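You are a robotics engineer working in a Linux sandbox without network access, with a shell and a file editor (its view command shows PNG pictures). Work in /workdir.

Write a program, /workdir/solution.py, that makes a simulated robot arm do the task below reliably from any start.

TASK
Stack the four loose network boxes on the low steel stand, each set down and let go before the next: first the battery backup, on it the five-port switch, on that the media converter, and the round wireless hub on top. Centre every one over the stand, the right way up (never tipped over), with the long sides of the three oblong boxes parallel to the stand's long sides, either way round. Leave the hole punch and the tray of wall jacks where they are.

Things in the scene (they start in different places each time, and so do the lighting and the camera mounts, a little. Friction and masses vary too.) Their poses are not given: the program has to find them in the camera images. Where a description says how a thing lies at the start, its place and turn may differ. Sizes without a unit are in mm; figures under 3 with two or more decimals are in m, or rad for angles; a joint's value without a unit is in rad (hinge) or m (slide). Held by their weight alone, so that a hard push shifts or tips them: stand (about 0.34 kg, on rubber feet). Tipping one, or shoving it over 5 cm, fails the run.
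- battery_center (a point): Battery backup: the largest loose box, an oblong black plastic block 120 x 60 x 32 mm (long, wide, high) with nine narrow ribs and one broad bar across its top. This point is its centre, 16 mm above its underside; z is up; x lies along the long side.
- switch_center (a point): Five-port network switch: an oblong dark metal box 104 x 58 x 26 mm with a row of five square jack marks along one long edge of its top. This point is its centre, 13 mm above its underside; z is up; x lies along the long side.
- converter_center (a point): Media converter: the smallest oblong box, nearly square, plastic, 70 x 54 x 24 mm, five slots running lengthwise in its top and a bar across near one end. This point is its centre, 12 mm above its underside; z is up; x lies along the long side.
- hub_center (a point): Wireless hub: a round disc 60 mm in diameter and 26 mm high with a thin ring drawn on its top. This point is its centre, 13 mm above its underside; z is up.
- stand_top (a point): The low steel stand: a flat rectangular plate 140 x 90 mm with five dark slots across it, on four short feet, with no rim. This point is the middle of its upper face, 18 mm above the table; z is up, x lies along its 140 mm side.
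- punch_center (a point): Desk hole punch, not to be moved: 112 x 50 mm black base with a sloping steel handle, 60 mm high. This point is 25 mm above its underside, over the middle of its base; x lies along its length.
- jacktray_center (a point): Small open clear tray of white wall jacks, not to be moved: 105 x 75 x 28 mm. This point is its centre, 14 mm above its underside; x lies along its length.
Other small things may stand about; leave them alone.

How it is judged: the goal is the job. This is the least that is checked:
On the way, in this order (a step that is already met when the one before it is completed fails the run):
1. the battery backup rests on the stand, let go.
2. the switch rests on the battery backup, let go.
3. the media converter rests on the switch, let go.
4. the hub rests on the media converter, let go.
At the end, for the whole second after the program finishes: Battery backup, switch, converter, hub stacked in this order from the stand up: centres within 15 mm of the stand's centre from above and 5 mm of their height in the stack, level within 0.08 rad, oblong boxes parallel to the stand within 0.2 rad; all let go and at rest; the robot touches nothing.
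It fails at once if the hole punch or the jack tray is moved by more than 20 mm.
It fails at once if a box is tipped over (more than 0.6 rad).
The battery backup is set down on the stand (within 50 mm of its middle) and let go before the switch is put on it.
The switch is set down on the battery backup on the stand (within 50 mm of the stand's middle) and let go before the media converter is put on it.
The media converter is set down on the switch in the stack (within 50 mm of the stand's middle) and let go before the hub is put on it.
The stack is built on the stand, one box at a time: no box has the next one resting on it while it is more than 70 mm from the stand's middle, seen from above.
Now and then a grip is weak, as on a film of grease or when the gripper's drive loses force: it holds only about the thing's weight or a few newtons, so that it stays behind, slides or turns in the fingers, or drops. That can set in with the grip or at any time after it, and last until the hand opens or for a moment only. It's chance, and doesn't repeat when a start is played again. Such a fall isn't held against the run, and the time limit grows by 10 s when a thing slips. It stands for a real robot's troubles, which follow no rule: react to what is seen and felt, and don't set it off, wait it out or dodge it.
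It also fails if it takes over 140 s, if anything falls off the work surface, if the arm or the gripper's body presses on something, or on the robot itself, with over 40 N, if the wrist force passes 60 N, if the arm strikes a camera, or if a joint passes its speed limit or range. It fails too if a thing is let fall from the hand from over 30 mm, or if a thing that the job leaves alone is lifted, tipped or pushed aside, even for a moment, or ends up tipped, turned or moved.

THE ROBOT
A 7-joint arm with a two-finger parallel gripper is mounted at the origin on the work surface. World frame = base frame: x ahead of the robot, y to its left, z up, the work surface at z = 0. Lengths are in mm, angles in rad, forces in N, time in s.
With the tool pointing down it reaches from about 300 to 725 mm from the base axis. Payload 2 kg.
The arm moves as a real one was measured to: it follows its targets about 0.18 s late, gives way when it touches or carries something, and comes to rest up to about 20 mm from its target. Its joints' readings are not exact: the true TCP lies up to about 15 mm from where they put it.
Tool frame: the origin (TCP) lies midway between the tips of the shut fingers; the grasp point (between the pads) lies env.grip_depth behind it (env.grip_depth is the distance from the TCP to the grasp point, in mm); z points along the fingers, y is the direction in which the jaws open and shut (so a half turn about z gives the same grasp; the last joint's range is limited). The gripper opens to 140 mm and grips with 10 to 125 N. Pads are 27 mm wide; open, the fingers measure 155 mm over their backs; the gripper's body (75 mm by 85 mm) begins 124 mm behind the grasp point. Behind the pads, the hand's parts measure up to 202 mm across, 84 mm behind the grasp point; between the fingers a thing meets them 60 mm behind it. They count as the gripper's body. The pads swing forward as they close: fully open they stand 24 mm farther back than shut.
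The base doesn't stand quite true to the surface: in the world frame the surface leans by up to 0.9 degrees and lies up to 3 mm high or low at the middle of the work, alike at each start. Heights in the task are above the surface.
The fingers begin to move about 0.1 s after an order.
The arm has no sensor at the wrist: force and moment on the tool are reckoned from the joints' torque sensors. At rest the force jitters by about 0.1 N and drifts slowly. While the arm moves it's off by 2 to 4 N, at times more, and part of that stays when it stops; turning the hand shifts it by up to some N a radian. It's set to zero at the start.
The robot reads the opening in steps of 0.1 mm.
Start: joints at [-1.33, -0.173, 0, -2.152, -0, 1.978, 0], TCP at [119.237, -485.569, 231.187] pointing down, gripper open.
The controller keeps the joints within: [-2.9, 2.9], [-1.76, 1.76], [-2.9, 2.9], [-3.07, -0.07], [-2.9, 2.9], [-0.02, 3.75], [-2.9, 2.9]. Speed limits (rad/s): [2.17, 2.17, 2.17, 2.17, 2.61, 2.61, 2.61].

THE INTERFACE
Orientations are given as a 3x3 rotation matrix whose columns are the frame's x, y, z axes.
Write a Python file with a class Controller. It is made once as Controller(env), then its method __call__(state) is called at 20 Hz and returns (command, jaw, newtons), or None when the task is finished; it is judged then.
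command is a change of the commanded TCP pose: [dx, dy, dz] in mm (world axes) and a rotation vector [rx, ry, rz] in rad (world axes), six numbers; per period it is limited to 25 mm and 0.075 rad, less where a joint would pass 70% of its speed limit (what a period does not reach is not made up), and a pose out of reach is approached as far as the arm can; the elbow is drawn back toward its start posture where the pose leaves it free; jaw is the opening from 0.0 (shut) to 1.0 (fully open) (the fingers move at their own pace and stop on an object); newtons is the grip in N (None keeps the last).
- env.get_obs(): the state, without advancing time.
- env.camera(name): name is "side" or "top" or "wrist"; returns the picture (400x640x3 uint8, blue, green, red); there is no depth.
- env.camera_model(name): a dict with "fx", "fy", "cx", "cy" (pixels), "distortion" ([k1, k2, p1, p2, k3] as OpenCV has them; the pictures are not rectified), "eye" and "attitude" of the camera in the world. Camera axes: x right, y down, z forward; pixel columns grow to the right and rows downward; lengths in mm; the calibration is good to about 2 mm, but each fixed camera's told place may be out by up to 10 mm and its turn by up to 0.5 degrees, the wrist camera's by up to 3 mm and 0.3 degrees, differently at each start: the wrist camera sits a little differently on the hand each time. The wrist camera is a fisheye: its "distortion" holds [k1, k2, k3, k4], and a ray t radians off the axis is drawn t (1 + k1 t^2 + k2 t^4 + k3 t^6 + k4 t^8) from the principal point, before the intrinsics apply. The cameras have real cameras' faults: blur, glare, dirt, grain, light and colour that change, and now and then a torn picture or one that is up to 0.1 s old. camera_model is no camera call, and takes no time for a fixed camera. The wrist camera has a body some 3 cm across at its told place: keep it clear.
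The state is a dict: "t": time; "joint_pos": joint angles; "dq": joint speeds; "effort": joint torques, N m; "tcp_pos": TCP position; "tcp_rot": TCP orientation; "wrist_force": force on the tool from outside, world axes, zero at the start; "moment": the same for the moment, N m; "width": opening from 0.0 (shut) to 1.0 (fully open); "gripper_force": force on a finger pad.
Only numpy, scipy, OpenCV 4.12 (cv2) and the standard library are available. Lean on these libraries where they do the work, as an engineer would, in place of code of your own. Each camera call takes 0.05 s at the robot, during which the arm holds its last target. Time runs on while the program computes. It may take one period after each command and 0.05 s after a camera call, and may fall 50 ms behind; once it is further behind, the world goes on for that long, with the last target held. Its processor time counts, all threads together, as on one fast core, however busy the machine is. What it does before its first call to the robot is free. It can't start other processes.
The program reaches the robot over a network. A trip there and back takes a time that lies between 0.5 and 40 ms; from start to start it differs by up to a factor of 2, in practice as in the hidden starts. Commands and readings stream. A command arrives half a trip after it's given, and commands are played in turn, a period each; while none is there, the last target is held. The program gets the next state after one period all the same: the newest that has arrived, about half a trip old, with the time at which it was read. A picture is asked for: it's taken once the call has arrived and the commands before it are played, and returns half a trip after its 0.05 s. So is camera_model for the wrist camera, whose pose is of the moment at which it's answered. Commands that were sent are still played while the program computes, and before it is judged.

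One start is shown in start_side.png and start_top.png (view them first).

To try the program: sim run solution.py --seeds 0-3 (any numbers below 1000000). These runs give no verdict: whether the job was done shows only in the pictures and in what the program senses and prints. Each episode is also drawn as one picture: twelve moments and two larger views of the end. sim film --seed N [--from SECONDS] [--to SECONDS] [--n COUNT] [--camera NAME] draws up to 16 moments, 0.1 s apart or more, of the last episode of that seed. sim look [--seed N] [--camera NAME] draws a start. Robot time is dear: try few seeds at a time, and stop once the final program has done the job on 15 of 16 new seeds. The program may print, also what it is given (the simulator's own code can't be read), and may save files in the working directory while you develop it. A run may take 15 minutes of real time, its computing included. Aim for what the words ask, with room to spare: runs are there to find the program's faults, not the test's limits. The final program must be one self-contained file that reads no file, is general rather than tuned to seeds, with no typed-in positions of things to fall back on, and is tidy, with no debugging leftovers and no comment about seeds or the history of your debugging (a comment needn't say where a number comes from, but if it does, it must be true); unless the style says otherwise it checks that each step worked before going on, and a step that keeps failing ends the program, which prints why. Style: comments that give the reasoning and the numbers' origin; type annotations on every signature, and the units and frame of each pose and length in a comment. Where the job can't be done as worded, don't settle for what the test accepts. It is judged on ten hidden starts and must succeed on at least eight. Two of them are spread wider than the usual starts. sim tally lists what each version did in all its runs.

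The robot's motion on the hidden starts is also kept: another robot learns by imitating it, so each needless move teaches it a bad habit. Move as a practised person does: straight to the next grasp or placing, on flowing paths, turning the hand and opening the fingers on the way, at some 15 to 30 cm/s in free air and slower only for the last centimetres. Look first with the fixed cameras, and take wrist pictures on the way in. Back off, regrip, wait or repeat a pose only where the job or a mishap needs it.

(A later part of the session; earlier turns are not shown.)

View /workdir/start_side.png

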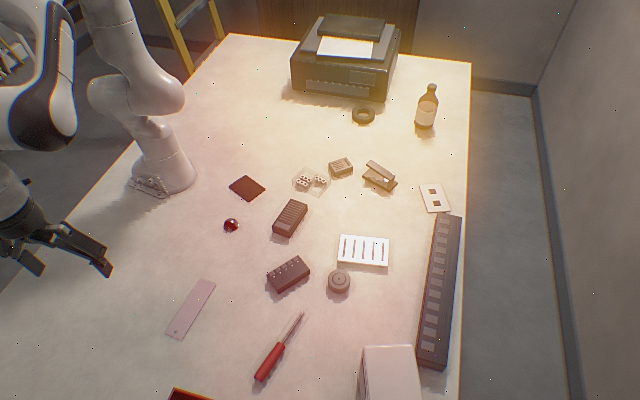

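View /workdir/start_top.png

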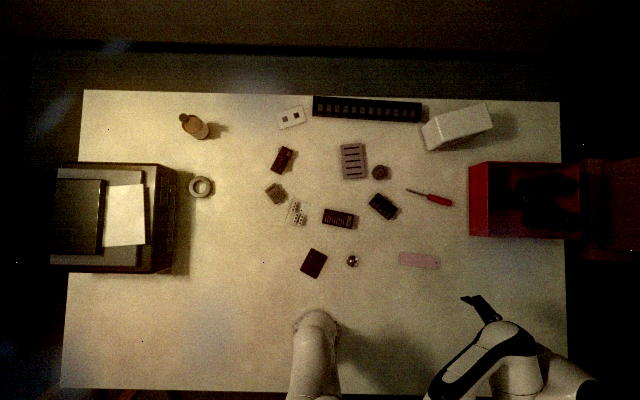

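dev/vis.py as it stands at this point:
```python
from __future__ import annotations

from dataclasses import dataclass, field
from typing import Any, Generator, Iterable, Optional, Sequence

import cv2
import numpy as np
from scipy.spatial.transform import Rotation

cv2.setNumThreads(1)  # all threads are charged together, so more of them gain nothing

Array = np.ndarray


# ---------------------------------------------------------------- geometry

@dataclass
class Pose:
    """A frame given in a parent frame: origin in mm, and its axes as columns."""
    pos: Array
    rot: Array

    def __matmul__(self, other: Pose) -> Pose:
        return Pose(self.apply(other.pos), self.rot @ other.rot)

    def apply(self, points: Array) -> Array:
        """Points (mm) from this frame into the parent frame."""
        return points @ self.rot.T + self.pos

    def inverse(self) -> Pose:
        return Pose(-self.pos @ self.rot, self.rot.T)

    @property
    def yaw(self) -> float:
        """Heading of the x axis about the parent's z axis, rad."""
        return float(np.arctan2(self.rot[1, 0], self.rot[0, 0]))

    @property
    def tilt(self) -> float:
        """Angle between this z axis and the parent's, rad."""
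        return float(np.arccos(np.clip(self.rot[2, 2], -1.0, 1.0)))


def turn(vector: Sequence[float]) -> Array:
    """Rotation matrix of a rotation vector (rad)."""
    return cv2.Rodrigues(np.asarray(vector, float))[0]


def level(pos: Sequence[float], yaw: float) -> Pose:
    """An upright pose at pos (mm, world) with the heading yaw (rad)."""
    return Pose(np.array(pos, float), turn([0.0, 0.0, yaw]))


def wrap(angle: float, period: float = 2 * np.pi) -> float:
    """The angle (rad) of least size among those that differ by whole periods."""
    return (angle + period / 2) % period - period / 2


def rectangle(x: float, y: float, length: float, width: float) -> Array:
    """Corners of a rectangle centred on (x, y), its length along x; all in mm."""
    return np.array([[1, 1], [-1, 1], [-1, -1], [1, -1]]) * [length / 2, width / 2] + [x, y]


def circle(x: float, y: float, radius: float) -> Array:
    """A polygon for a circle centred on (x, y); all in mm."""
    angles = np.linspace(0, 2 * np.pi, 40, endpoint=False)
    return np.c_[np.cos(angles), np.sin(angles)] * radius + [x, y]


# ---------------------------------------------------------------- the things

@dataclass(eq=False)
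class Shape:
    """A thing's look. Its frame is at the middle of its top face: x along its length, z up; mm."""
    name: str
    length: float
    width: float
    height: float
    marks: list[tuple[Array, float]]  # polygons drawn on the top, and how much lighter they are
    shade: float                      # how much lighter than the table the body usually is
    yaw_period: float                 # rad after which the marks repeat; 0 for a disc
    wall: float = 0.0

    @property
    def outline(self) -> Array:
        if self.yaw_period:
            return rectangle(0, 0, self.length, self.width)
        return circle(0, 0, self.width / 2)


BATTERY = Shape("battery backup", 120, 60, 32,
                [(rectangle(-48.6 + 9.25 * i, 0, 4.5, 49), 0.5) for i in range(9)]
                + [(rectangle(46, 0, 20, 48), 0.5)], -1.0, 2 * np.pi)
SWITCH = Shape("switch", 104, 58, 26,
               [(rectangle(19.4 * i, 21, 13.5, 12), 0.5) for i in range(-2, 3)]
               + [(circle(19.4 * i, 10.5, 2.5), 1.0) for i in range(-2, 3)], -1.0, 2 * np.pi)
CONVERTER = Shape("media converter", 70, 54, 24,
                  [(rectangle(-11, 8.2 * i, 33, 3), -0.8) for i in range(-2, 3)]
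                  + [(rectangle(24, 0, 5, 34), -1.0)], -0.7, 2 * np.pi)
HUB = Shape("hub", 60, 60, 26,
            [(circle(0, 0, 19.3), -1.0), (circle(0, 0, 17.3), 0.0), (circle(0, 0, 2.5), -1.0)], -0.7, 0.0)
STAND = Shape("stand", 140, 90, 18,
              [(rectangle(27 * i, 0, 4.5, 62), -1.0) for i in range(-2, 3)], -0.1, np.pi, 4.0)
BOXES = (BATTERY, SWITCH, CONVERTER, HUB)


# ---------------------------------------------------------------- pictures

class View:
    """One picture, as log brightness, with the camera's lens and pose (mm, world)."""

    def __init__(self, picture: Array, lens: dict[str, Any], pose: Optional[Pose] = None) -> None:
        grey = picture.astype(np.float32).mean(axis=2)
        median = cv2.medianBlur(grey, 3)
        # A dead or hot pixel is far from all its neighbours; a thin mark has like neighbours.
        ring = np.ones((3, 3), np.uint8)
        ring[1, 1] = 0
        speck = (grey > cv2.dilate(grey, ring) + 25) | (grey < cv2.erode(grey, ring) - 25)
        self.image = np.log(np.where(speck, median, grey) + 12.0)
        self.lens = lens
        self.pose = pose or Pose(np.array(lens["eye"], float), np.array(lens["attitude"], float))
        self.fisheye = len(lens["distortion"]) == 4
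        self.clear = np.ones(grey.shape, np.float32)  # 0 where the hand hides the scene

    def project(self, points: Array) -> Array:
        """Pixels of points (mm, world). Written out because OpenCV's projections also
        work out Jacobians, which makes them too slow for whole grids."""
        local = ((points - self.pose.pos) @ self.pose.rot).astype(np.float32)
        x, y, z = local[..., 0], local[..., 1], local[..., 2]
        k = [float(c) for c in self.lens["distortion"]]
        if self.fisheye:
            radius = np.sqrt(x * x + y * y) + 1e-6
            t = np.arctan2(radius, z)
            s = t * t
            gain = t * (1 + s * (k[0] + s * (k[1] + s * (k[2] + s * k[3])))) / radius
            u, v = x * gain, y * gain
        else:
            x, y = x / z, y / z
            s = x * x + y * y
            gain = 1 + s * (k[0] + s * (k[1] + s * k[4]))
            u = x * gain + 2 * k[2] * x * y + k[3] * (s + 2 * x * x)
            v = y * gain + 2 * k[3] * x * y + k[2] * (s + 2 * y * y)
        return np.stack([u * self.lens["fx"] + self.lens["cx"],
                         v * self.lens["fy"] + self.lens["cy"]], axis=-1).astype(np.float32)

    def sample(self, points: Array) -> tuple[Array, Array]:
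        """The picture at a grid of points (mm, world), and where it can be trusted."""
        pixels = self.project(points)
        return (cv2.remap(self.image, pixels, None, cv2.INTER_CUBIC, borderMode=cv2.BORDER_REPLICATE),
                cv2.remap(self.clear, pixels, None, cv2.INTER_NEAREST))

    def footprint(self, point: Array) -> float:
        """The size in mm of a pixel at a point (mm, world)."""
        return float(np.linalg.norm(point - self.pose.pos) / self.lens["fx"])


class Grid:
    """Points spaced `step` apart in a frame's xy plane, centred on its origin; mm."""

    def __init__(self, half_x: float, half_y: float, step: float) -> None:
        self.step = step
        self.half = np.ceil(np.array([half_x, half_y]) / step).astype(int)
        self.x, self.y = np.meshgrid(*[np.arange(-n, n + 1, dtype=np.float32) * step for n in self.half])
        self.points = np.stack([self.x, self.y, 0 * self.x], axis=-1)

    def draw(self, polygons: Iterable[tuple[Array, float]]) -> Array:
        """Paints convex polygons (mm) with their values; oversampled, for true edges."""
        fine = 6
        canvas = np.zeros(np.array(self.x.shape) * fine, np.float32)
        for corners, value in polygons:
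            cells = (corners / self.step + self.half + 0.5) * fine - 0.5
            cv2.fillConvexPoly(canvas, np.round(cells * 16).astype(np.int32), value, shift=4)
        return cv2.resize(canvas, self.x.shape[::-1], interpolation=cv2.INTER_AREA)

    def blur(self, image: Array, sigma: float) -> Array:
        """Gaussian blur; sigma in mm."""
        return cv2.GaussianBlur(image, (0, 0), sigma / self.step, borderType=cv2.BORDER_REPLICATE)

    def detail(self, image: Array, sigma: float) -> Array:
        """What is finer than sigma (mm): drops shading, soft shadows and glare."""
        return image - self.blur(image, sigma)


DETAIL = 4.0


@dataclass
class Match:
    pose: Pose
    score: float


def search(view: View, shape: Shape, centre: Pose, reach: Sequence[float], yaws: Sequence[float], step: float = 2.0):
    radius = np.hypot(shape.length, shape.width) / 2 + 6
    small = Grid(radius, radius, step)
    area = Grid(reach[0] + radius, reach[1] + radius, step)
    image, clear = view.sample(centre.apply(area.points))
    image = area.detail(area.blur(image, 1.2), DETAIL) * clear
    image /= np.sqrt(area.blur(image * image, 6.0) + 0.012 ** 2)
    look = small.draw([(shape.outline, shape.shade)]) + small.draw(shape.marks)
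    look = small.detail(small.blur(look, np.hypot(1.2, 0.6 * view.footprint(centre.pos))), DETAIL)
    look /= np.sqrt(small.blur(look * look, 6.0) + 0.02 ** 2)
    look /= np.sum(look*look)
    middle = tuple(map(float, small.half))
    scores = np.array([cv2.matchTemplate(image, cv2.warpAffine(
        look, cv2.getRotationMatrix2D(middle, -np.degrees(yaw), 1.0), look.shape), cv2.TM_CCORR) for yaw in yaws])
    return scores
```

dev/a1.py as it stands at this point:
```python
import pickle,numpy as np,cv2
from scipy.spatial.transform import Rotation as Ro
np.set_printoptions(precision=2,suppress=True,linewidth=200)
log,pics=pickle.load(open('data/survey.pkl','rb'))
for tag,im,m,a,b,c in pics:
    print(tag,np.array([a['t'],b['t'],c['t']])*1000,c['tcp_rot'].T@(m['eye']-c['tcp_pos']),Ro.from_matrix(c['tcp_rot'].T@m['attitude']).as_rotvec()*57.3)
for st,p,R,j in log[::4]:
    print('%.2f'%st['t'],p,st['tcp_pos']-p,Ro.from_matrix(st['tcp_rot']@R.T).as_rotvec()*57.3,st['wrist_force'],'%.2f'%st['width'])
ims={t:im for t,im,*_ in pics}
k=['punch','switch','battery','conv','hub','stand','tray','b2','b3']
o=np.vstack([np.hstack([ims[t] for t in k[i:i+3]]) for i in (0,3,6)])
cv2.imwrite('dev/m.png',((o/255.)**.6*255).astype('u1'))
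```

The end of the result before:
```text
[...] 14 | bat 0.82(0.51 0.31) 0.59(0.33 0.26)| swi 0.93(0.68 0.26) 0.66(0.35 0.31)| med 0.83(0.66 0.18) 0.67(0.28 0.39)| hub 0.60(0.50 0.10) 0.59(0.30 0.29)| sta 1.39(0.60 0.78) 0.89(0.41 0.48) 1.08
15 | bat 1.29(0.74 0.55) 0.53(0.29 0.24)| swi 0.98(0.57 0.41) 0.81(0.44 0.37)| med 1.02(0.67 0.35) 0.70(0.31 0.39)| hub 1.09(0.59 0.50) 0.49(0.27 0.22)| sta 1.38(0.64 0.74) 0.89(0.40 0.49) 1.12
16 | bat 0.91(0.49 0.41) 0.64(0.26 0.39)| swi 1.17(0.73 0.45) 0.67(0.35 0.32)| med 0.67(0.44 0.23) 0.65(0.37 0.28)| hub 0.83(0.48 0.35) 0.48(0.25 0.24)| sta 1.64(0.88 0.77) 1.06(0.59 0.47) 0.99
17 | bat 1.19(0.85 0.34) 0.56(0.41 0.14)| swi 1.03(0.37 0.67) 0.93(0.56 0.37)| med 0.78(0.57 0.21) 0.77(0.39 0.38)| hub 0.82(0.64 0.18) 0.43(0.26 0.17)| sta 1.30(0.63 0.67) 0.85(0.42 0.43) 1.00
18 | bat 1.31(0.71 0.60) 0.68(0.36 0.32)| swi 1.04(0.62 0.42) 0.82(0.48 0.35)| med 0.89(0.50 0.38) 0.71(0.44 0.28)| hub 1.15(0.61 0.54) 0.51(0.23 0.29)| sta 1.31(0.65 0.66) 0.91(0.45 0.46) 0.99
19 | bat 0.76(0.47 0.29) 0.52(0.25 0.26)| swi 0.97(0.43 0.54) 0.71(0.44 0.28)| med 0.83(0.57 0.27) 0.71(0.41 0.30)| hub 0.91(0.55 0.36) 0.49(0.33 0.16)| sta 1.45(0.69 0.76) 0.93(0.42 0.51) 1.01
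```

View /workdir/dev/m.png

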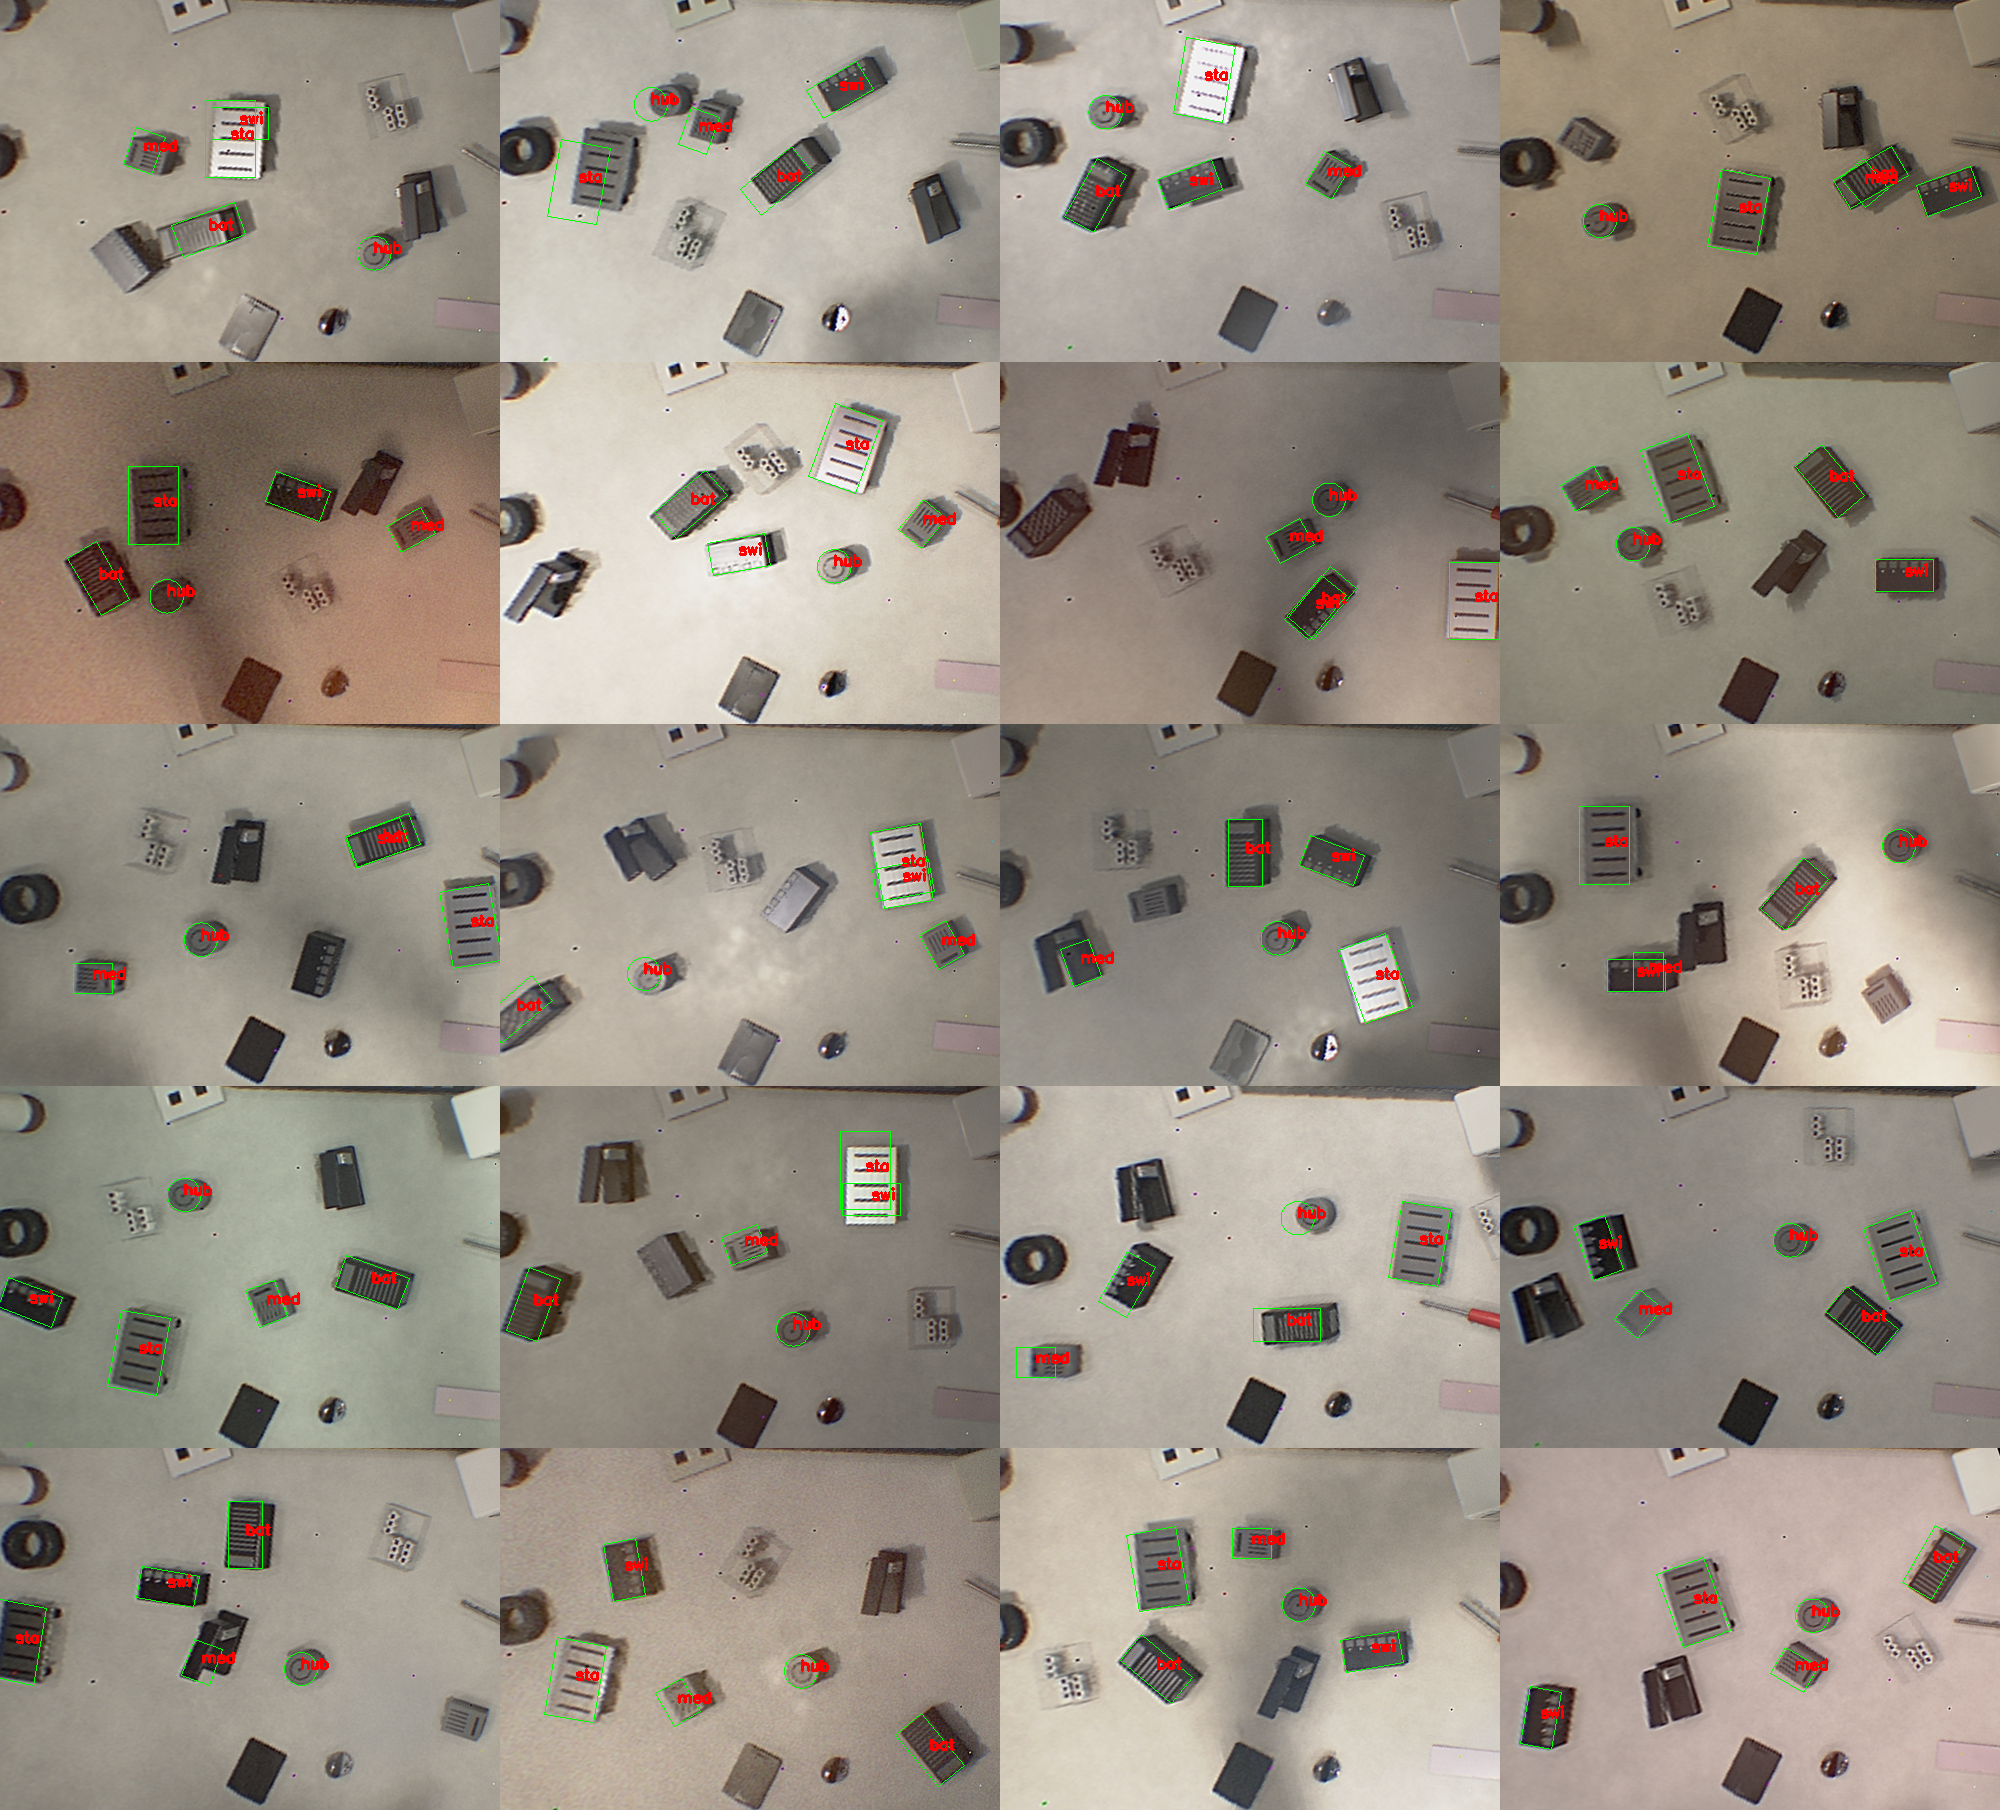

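```bash
cd /workdir; python3 - <<'E'
s=open('dev/vis.py').read()
s=s[:s.index('DETAIL = 4.0')]
s+='''DETAIL = 4.0  # mm; about the width of a mark


@dataclass
class Match:
    """A thing's top face as fitted in one picture."""
    pose: Pose    # mm, world
    fit: float    # share of the picture's detail that the model explains, 0 to 1
    marks: float  # correlation of the marks alone, -1 to 1
    seen: float   # share of the thing that was in clear view

    @property
    def score(self) -> float:
        return self.fit + self.marks


def correlate(view: View, shape: Shape, centre: Pose, reach: Sequence[float], yaws: Array) -> Array:
    """Normalised correlation with the top face, indexed [yaw, y, x], at SEARCH_STEP over
    +-reach (mm) in the xy plane of `centre` (world); yaws in rad, from its x axis."""
    radius = np.hypot(shape.length, shape.width) / 2 + 5
    small = Grid(radius, radius, SEARCH_STEP)
    area = Grid(reach[0] + radius, reach[1] + radius, SEARCH_STEP)
    image, clear = view.sample(centre.apply(area.points))
    image = area.detail(area.blur(image, 1.2), DETAIL) * clear
    # Evening out the contrast lets faint marks count beside a hard outline.
    image /= np.sqrt(area.blur(image * image, 5.0) + 0.012 ** 2)
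    look = small.draw([(shape.outline, shape.shade)]) + small.draw(shape.marks)
    look = small.detail(small.blur(look, np.hypot(1.2, 0.6 * view.footprint(centre.pos))), DETAIL)
    look /= np.sqrt(small.blur(look * look, 5.0) + 0.02 ** 2)
    look /= np.linalg.norm(look)
    support = small.draw([(shape.outline * (1 + 8 / shape.width), 1.0)])
    scores = []
    for yaw in yaws:
        spin = cv2.getRotationMatrix2D(tuple(map(float, small.half)), -np.degrees(yaw), 1.0)
        product = cv2.matchTemplate(image, cv2.warpAffine(look, spin, look.shape), cv2.TM_CCORR)
        energy = cv2.matchTemplate(image * image, cv2.warpAffine(support, spin, look.shape), cv2.TM_CCORR)
        scores.append(product / np.sqrt(energy + 0.05 * support.sum()))
    return np.array(scores)

SEARCH_STEP = 2.0

def peaks(scores: Array, centre: Pose, yaws: Array, count: int, apart: float) -> list[Pose]:
    """The best poses (world) in a result of `correlate`, at least `apart` mm from one another."""
    best, which = scores.max(axis=0), scores.argmax(axis=0)
    poses = []
    for _ in range(count):
        column, row = cv2.minMaxLoc(best)[3]
        offset = (np.array([column, row]) - np.array(best.shape[::-1]) // 2) * SEARCH_STEP
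        poses.append(centre @ level([*offset, 0.0], yaws[which[row, column]]))
        cv2.circle(best, (column, row), int(apart / SEARCH_STEP), -9.0, -1)
    return poses


def refine(view: View, shape: Shape, pose: Pose, height_sd: float = 0.01, tilt_sd: float = 1e-4,
           rounds: int = 6) -> Match:
    """Fits the top face's pose (mm, world) to a picture, starting within some 3 mm of it.

    The picture, resampled in the plane of the face, is modelled as a sum of layers (top,
    marks, visible walls) of unknown brightness, so that glare and colour do not matter.
    Robust Gauss-Newton steps then move the pose; height_sd (mm) and tilt_sd (rad) say how
    freely it may rise and lean."""
    pixel = view.footprint(pose.pos)
    eye = pose.inverse().apply(view.pose.pos)
    wall = shape.wall or shape.height
    top = shape.outline
    foot = eye[:2] + (top - eye[:2]) * eye[2] / (eye[2] + wall)  # the lower edge, as the eye sees it
    grid = Grid(*(np.abs(np.r_[top, foot]).max(axis=0) + 9), float(np.clip(0.9 * pixel, 1.1, 2.0)))
    face = grid.draw([(top, 1.0)])
    hull = grid.draw([(cv2.convexHull(np.float32(np.r_[top, foot]))[:, 0], 1.0)])
    marks = grid.draw(shape.marks)
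    u, v = grid.x / shape.length, grid.y / shape.width
    layers = [marks, marks * u, face, face * u, face * v, hull, hull * u, hull * v]
    if shape.yaw_period:  # the end wall is lit differently from the long one
        ends = [0, 3] if eye[0] > 0 else [1, 2]
        layers.append(grid.draw([(np.r_[top[ends], foot[ends[::-1]]], 1.0)]) * (1 - face))
    sharpness = np.hypot(0.6 * grid.step, (1.1 if view.fisheye else 0.65) * pixel)
    layers = np.array([grid.detail(grid.blur(layer, sharpness), DETAIL) for layer in layers])
    region = grid.blur(hull, 3.0) > 0.07
    basis = layers[:, region].T
    x, y = grid.x[region], grid.y[region]
    # A point that rises by 1 mm seems, in the plane, to slide away from the eye by this much.
    out_x, out_y = (x - eye[0]) / eye[2], (y - eye[1]) / eye[2]
    stiffness = np.array([0.05, 0.05, 1 / height_sd, 1 / tilt_sd, 1 / tilt_sd, 3.0 if shape.yaw_period else 1e4])
    moved = np.zeros(6)
    robust = np.ones(len(x), np.float32)
    for index in range(rounds + 1):
        image, clear = view.sample(pose.apply(grid.points))
        clear = (grid.blur(clear, 2.0) > 0.95)[region]
        data = grid.detail(grid.blur(image, 0.6 * grid.step), DETAIL)[region]
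        weight = robust * clear
        gains = solve(basis, data, weight)
        model = np.tensordot(gains.astype(np.float32), layers, 1)
        residual = data - model[region]
        noise = 1.5 * np.median(np.abs(residual[clear])) + 1e-3 if clear.any() else 1.0
        robust = 1 / (1 + (residual / (2 * noise)) ** 2)
        if index == rounds:
            break
        dy, dx = (g[region] for g in np.gradient(model, grid.step))
        rise = dx * out_x + dy * out_y
        jacobian = -np.c_[dx, dy, rise, rise * y, -rise * x, dy * x - dx * y]
        soften = cv2.Laplacian(model, -1)[region]  # stands for more or less blur than assumed
        design = np.c_[jacobian, soften, basis].astype(float) / (4 * noise)
        weighted = design.T * (robust * clear)
        normal = weighted @ design + np.diag(np.r_[stiffness ** 2, np.full(1 + len(layers), 1e-3)])
        pull = weighted @ data / (4 * noise)
        pull[:6] -= stiffness ** 2 * moved
        step = np.linalg.solve(normal, pull)[:6]
        moved += step
        pose = pose @ Pose(step[:3], turn(step[3:]))
    fit = 1 - np.sum(np.abs(residual[clear])) / (np.sum(np.abs(data[clear])) + 1e-6)
    inner = clear * (grid.blur(face, 2.0) > 0.9)[region]
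    plain = basis[:, 2:]
    a, b = (w - plain @ solve(plain, w, inner) for w in (data, basis[:, 0]))
    agreement = np.sum(inner * a * b) / np.sqrt(np.sum(inner * a * a) * np.sum(inner * b * b) + 1e-9)
    return Match(pose, float(fit), float(agreement), float(clear.mean()))


def solve(design: Array, data: Array, weight: Array) -> Array:
    """Weighted least squares, slightly damped because a layer may be empty."""
    weighted = (design.T * weight).astype(float)
    return np.linalg.solve(weighted @ design + 1e-3 * np.eye(design.shape[1]), weighted @ data)
'''
open('dev/vis.py','w').write(s)
E
cat > dev/t2.py <<'E'
import sys,pickle,time; sys.path.insert(0,'dev')
from vis import *
np.set_printoptions(precision=1,suppress=True,linewidth=200)
log,pics=pickle.load(open('data/survey.pkl','rb'))
P={BATTERY:(557,-47,-.89),SWITCH:(709,-155,-1.07),CONVERTER:(641,92,-.25),HUB:(678,160,0),STAND:(558,283,-.14)}
for sh,(x,y,a) in P.items():
  print(sh.name)
  for tag,im,m,A,B,C in pics:
    v=View(im,m,Pose(B['tcp_pos'],B['tcp_rot'])@(Pose(pics[0][5]['tcp_pos'],pics[0][5]['tcp_rot']).inverse()@Pose(pics[0][2]['eye'],pics[0][2]['attitude'])))
    c=level([x,y,sh.height],a)
    if np.linalg.norm((v.pose.pos-c.pos)[:2])>260: continue
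    t=time.process_time()
    yaws=np.array([-.1,0,.1]) if sh.yaw_period else np.zeros(1)
    S=correlate(v,sh,c,(30,30),yaws); p=peaks(S,c,yaws,1,10)[0]; t1=time.process_time()
    r=refine(v,sh,p,15.)
    t2=time.process_time()
    r2=refine(v,sh,r.pose,15.,.2)
    print('  %-8s'%tag,B['tcp_pos'],'%.2f'%S.max(),r.pose.pos-[0,0,sh.height],'%.3f fit %.2f marks %.2f seen %.2f'%(r.pose.yaw,r.fit,r.marks,r.seen),'ms %d %d'%((t1-t)*1e3,(t2-t1)*1e3),r2.pose.pos-[0,0,sh.height],r2.pose.rot[:2,2]*57)
E
OMP_NUM_THREADS=1 python3 dev/t2.py
```

```text
battery backup
  switch   [ 692.  -158.1   67.3] 0.78 [543.3 -69.2  -4.6] -0.882 fit 0.59 marks 0.82 seen 1.00 ms 7 25 [544.2 -69.6  -2.1] [-0.9  3.5]
  switch   [ 692.  -158.2   67.2] 0.79 [543.3 -69.2  -4.6] -0.882 fit 0.59 marks 0.83 seen 1.00 ms 5 20 [544.2 -69.6  -2.1] [-0.7  3.6]
  mv       [ 692.1 -158.2   67.2] 0.80 [543.4 -69.2  -4.3] -0.882 fit 0.60 marks 0.82 seen 1.00 ms 5 18 [544.2 -69.6  -1.9] [-0.8  3.5]
  mv       [ 692.1 -156.    66.7] 0.80 [543.2 -68.2  -4.5] -0.882 fit 0.59 marks 0.82 seen 1.00 ms 5 18 [544.  -68.6  -2.2] [-0.8  3.3]
  mv       [ 678.8 -143.7   61.7] 0.77 [539.  -66.   -4.1] -0.881 fit 0.61 marks 0.83 seen 1.00 ms 5 21 [539.8 -66.2  -1.9] [-0.4  3.7]
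  mv       [ 648.5 -121.7   63.5] 0.82 [538.8 -64.5  -4.8] -0.884 fit 0.66 marks 0.89 seen 1.00 ms 8 25 [539.2 -64.5  -2.6] [-0.9  3.9]
  mv       [608.6 -95.8  64. ] 0.84 [539.4 -64.2  -5. ] -0.884 fit 0.71 marks 0.94 seen 1.00 ms 7 25 [539.4 -64.   -3.6] [-0.8  5.3]
  mv       [570.8 -73.1  64.7] 0.90 [542.  -65.   -4.3] -0.883 fit 0.72 marks 0.96 seen 1.00 ms 7 24 [542.  -64.8  -4.5] [0.3 6.6]
  mv       [545.5 -59.   65.5] 0.86 [544.6 -66.7  -2.3] -0.880 fit 0.75 marks 0.96 seen 1.00 ms 7 26 [545.6 -66.5  -5.1] [-0.3  4.7]
  battery  [535.6 -53.4  65.8] 0.93 [547.8 -68.   -2.7] -0.878 fit 0.75 marks 0.96 seen 1.00 ms 8 25 [549.2 -67.9  -6. ] [-0.3  4.5]
  battery  [535.7 -53.4  65.8] 0.93 [547.8 -67.9  -2.5] -0.878 fit 0.75 marks 0.96 seen 1.00 ms 7 25 [549.2 -67.9  -5.9] [-0.3  4.4]
  conv     [620.5  98.3  57.5] 0.79 [552.4 -70.   -2.4] -0.890 fit 0.54 marks 0.86 seen 1.00 ms 7 20 [552.2 -72.7  -5.8] [-1.4  1. ]
  conv     [620.5  98.   57.5] 0.79 [552.4 -70.   -2.5] -0.889 fit 0.55 marks 0.86 seen 1.00 ms 5 19 [552.1 -72.6  -5.8] [-1.3  1. ]
  hub      [664.7 178.5  57.5] 0.63 [553.3 -74.8  -6. ] -0.885 fit 0.29 marks 0.55 seen 1.00 ms 5 16 [552.3 -79.6 -10.3] [-1.7  1.3]
  hub      [664.8 178.4  57.5] 0.63 [553.3 -74.4  -5.7] -0.887 fit 0.30 marks 0.54 seen 1.00 ms 5 17 [552.3 -79.2 -10. ] [-1.5  1.5]
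  b2       [533.8 -52.6 156.6] 0.89 [549.3 -63.9  -5.4] -0.879 fit 0.73 marks 0.94 seen 1.00 ms 5 13 [549.4 -63.8  -2.8] [1.7 6.4]
  mv       [533.7 -52.6 156.5] 0.89 [549.3 -63.9  -5.4] -0.879 fit 0.73 marks 0.94 seen 1.00 ms 5 13 [549.4 -63.8  -2.8] [1.8 6.4]
  mv       [532.8 -52.5 153.6] 0.90 [548.7 -63.5  -7.7] -0.881 fit 0.72 marks 0.94 seen 1.00 ms 5 13 [548.7 -63.6  -4.3] [1.8 6.5]
  mv       [529.8 -52.2 139.8] 0.85 [549.5 -63.5  -8.5] -0.880 fit 0.71 marks 0.94 seen 1.00 ms 5 14 [549.5 -63.5  -5.5] [1.6 6.1]
  mv       [531.4 -52.4 113.2] 0.82 [549.5 -63.2  -9.4] -0.878 fit 0.72 marks 0.93 seen 1.00 ms 5 16 [549.6 -63.2  -7.1] [2.  5.8]
  mv       [530.9 -52.4  87.2] 0.87 [549.  -62.9  -7.4] -0.877 fit 0.72 marks 0.94 seen 1.00 ms 5 17 [549.2 -62.8  -5.5] [1.7 5.1]
  mv       [530.5 -52.6  72.8] 0.89 [548.7 -62.7  -5.2] -0.876 fit 0.71 marks 0.94 seen 1.00 ms 5 17 [548.8 -62.6  -3.2] [1.7 5. ]
  b3       [530.7 -51.9  70.8] 0.87 [548.6 -62.6  -4. ] -0.875 fit 0.71 marks 0.94 seen 1.00 ms 5 17 [548.7 -62.5  -2.1] [1.7 5. ]
switch
  switch   [ 692.  -158.1   67.3] 0.81 [ 704.3 -177.8    1.2] -1.032 fit 0.64 marks 0.92 seen 1.00 ms 6 22 [ 704.8 -177.9   -0.7] [-2.2  0.1]
  switch   [ 692.  -158.2   67.2] 0.81 [ 704.3 -177.7    1.5] -1.032 fit 0.64 marks 0.92 seen 1.00 ms 4 15 [ 704.9 -177.8   -0.5] [-2.   0.4]
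  mv       [ 692.1 -158.2   67.2] 0.81 [ 704.2 -177.7    1.5] -1.032 fit 0.64 marks 0.92 seen 1.00 ms 4 16 [ 704.7 -177.8   -0.3] [-2.1  0.1]
  mv       [ 692.1 -156.    66.7] 0.82 [ 704.2 -176.7    1.1] -1.031 fit 0.63 marks 0.92 seen 1.00 ms 4 16 [ 704.6 -176.8   -0.5] [-2.1 -0.1]
  mv       [ 678.8 -143.7   61.7] 0.80 [ 700.5 -174.5    0.3] -1.032 fit 0.61 marks 0.90 seen 1.00 ms 4 16 [ 701.4 -174.8   -2.4] [-2.2  0.7]
  mv       [ 648.5 -121.7   63.5] 0.68 [ 700.8 -173.7   -0.6] -1.038 fit 0.52 marks 0.85 seen 1.00 ms 4 17 [ 703.4 -174.7   -6.2] [-2.7  1.7]
  mv       [608.6 -95.8  64. ] 0.52 [ 703.4 -173.9   -3.7] -1.038 fit 0.46 marks 0.77 seen 1.00 ms 4 15 [ 705.8 -175.1   -7.2] [-0.7  1.1]
  mv       [570.8 -73.1  64.7] 0.30 [ 701.9 -170.6  -17.2] -1.033 fit 0.20 marks 0.01 seen 1.00 ms 5 15 [ 704.  -171.5  -20.6] [-2.3 -1.4]
  mv       [545.5 -59.   65.5] 0.26 [ 694.1 -164.7    0.2] -1.022 fit 0.14 marks -0.05 seen 1.00 ms 5 14 [ 693.8 -164.7    1.2] [-0.1  1.2]
  b2       [533.8 -52.6 156.6] 0.53 [ 714.8 -172.2   -6. ] -1.043 fit 0.61 marks 0.85 seen 1.00 ms 5 11 [ 717.  -172.6  -10.2] [-1.   2.3]
  mv       [533.7 -52.6 156.5] 0.53 [ 714.8 -172.2   -6.1] -1.043 fit 0.60 marks 0.84 seen 1.00 ms 4 10 [ 716.9 -172.6  -10.2] [-1.   2.3]
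  mv       [532.8 -52.5 153.6] 0.54 [ 714.3 -172.1   -8.4] -1.043 fit 0.60 marks 0.84 seen 1.00 ms 7 14 [ 716.4 -172.4  -12.1] [-1.3  1.7]
  mv       [529.8 -52.2 139.8] 0.55 [ 715.3 -171.8  -10. ] -1.044 fit 0.58 marks 0.82 seen 1.00 ms 4 11 [ 717.5 -172.2  -13.9] [-1.1  1.7]
  mv       [531.4 -52.4 113.2] 0.50 [ 716.4 -171.6  -11.6] -1.043 fit 0.52 marks 0.79 seen 1.00 ms 4 12 [ 718.3 -172.   -15. ] [-0.9  2. ]
  mv       [530.9 -52.4  87.2] 0.48 [ 715.7 -171.1   -9.2] -1.046 fit 0.49 marks 0.74 seen 1.00 ms 4 14 [ 717.8 -171.6  -12.6] [-0.7  2. ]
  mv       [530.5 -52.6  72.8] 0.47 [ 715.7 -170.9   -7.2] -1.048 fit 0.43 marks 0.71 seen 1.00 ms 5 16 [ 717.3 -171.3   -9.9] [-0.6  2. ]
  b3       [530.7 -51.9  70.8] 0.47 [ 715.5 -170.8   -5.7] -1.046 fit 0.44 marks 0.71 seen 1.00 ms 5 19 [ 717.5 -171.3   -8.8] [-0.7  2.2]
media converter
  switch   [ 692.  -158.1   67.3] 0.36 [631.3  91.  -19.6] -0.276 fit 0.49 marks 0.79 seen 1.00 ms 4 13 [631.1  88.9 -16.9] [1.3 1.1]
  switch   [ 692.  -158.2   67.2] 0.36 [631.1  90.6 -18.8] -0.270 fit 0.50 marks 0.81 seen 1.00 ms 4 14 [631.   89.  -16.8] [1.2 1.2]
  mv       [ 692.1 -158.2   67.2] 0.38 [631.2  90.7 -19. ] -0.274 fit 0.50 marks 0.80 seen 1.00 ms 4 15 [631.1  89.2 -17.1] [1.3 1.1]
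  mv       [ 692.1 -156.    66.7] 0.36 [630.9  90.7 -17.8] -0.268 fit 0.49 marks 0.80 seen 1.00 ms 4 11 [630.7  89.7 -16.4] [1.4 1.1]
  mv       [ 678.8 -143.7   61.7] 0.37 [626.7  92.5 -17.1] -0.269 fit 0.49 marks 0.77 seen 1.00 ms 4 11 [626.5  91.2 -15.5] [1.3 1.2]
  mv       [ 648.5 -121.7   63.5] 0.34 [627.7  91.9 -14.6] -0.276 fit 0.47 marks 0.75 seen 1.00 ms 3 11 [627.3  90.6 -12.6] [1.7 2.1]
  mv       [608.6 -95.8  64. ] 0.37 [625.4  81.5  -8.1] -0.282 fit 0.30 marks 0.46 seen 1.00 ms 3 12 [626.3  83.3 -11.4] [-2.8  2.2]
  mv       [570.8 -73.1  64.7] 0.22 [624.1  87.6  10.4] -0.351 fit 0.04 marks -0.00 seen 1.00 ms 4 12 [621.1  86.1  13.3] [-6.3  5.4]
  mv       [545.5 -59.   65.5] 0.17 [646.  112.9 -10.8] -0.303 fit 0.05 marks 0.19 seen 1.00 ms 5 15 [647.8 114.7 -13.6] [ 0.3 -3.7]
  battery  [535.6 -53.4  65.8] 0.16 [637.7  87.1 -11.3] -0.242 fit 0.06 marks 0.04 seen 1.00 ms 5 13 [641.4  90.8 -17. ] [-1.8  3.9]
  battery  [535.7 -53.4  65.8] 0.17 [632.7 104.    9.9] -0.331 fit 0.04 marks 0.04 seen 1.00 ms 4 14 [626.4  99.6  20.9] [ 4.  -3.7]
  conv     [620.5  98.3  57.5] 0.65 [637.6  83.2  -0.9] -0.268 fit 0.62 marks 0.97 seen 1.00 ms 5 14 [637.5  83.2  -1.3] [-1.5  1.4]
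  conv     [620.5  98.   57.5] 0.65 [637.6  83.2  -1. ] -0.270 fit 0.62 marks 0.97 seen 1.00 ms 3 11 [637.5  83.3  -1.5] [-1.6  1.1]
  hub      [664.7 178.5  57.5] 0.51 [639.8  79.9  -4.6] -0.272 fit 0.57 marks 0.95 seen 1.00 ms 3 12 [639.2  80.8  -2.6] [-1.4 -2. ]
  hub      [664.8 178.4  57.5] 0.50 [639.7  80.   -4.2] -0.272 fit 0.57 marks 0.94 seen 1.00 ms 3 11 [639.2  80.9  -2.5] [-1.3 -1.9]
  b2       [533.8 -52.6 156.6] 0.36 [642.   94.7 -16.1] -0.266 fit 0.50 marks 0.81 seen 1.00 ms 4 7 [641.   93.6 -14.1] [-1.   2.1]
  mv       [533.7 -52.6 156.5] 0.37 [641.7  94.7 -16.3] -0.260 fit 0.51 marks 0.80 seen 1.00 ms 3 7 [640.   92.4 -12.1] [-0.6  2.2]
  mv       [532.8 -52.5 153.6] 0.36 [640.8  94.5 -16.5] -0.268 fit 0.49 marks 0.80 seen 1.00 ms 3 7 [639.2  92.5 -12.9] [-0.3  2.6]
  mv       [529.8 -52.2 139.8] 0.33 [632.9  85.    7. ] -0.218 fit 0.28 marks 0.60 seen 1.00 ms 3 7 [635.6  87.7  -0.4] [ 2.6 -5.8]
  mv       [531.4 -52.4 113.2] 0.40 [632.4  75.2  -5.7] -0.309 fit 0.27 marks 0.32 seen 1.00 ms 3 8 [633.3  77.7  -6.4] [-1.8 -8. ]
  mv       [530.9 -52.4  87.2] 0.30 [630.3 130.9 -15.5] -0.142 fit 0.15 marks 0.16 seen 1.00 ms 3 9 [630.  130.2 -15. ] [-4.5  1.8]
  mv       [530.5 -52.6  72.8] 0.30 [633.3  76.4  -7.3] -0.337 fit 0.16 marks 0.23 seen 1.00 ms 3 10 [633.2  76.4  -8.1] [-0.8  2.8]
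  b3       [530.7 -51.9  70.8] 0.28 [631.8  74.5  -3.6] -0.328 fit 0.15 marks 0.23 seen 1.00 ms 3 10 [632.2  75.2  -5.7] [-1.4  4.2]
hub
  conv     [620.5  98.3  57.5] 0.19 [669.5 157.7  -3.4] 0.000 fit 0.06 marks 0.05 seen 1.00 ms 2 10 [673.  157.2 -11.9] [-5.8 11. ]
  conv     [620.5  98.   57.5] 0.19 [668.6 157.4  -0.6] 0.000 fit 0.06 marks 0.05 seen 1.00 ms 2 10 [669.  157.5   1.7] [-10.3  -4.7]
  hub      [664.7 178.5  57.5] 0.60 [677.4 160.4  -4. ] 0.000 fit 0.50 marks 0.93 seen 1.00 ms 2 9 [678.2 160.1  -6.3] [-4.   2.3]
  hub      [664.8 178.4  57.5] 0.60 [677.4 160.4  -3.8] 0.000 fit 0.50 marks 0.92 seen 1.00 ms 2 9 [678.1 160.2  -6.1] [-3.6  3. ]
stand
  conv     [620.5  98.3  57.5] 0.58 [543.9 279.6  -1.4] -0.150 fit 0.60 marks 0.95 seen 1.00 ms 7 29 [544.1 280.3  -0.8] [0.1 2.3]
  conv     [620.5  98.   57.5] 0.59 [543.9 279.5  -1.3] -0.151 fit 0.60 marks 0.95 seen 1.00 ms 7 30 [543.9 279.1  -0.4] [-0.1  0.8]
  hub      [664.7 178.5  57.5] 0.56 [572.6 275.1  -0.2] -0.145 fit 0.47 marks 0.80 seen 1.00 ms 7 30 [572.7 275.2   0.5] [-1. -1.]
  hub      [664.8 178.4  57.5] 0.56 [572.6 275.1  -0.2] -0.145 fit 0.47 marks 0.80 seen 1.00 ms 6 29 [572.7 275.3   0.3] [-0.8 -1.1]
  stand    [533.5 290.8  55.5] 0.68 [548.2 285.3   3.8] -0.150 fit 0.52 marks 0.89 seen 1.00 ms 6 30 [548.7 285.2   2.2] [-1.2  0. ]
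  stand    [533.5 290.8  55.5] 0.67 [548.2 285.5   3.7] -0.149 fit 0.52 marks 0.90 seen 1.00 ms 6 30 [548.5 285.4   2.4] [-1. -0.]
  tray     [417.5 136.7  68.1] 0.25 [571.3 277.1   2.3] -0.141 fit 0.04 marks 0.31 seen 1.00 ms 6 19 [578.8 280.9  -6.8] [-3.2  2.2]
  tray     [417.5 136.7  68.1] 0.24 [545.8 285.9   1.4] -0.153 fit 0.06 marks 0.29 seen 1.00 ms 6 19 [544.5 284.6   3. ] [ 0.3 -1.8]
```

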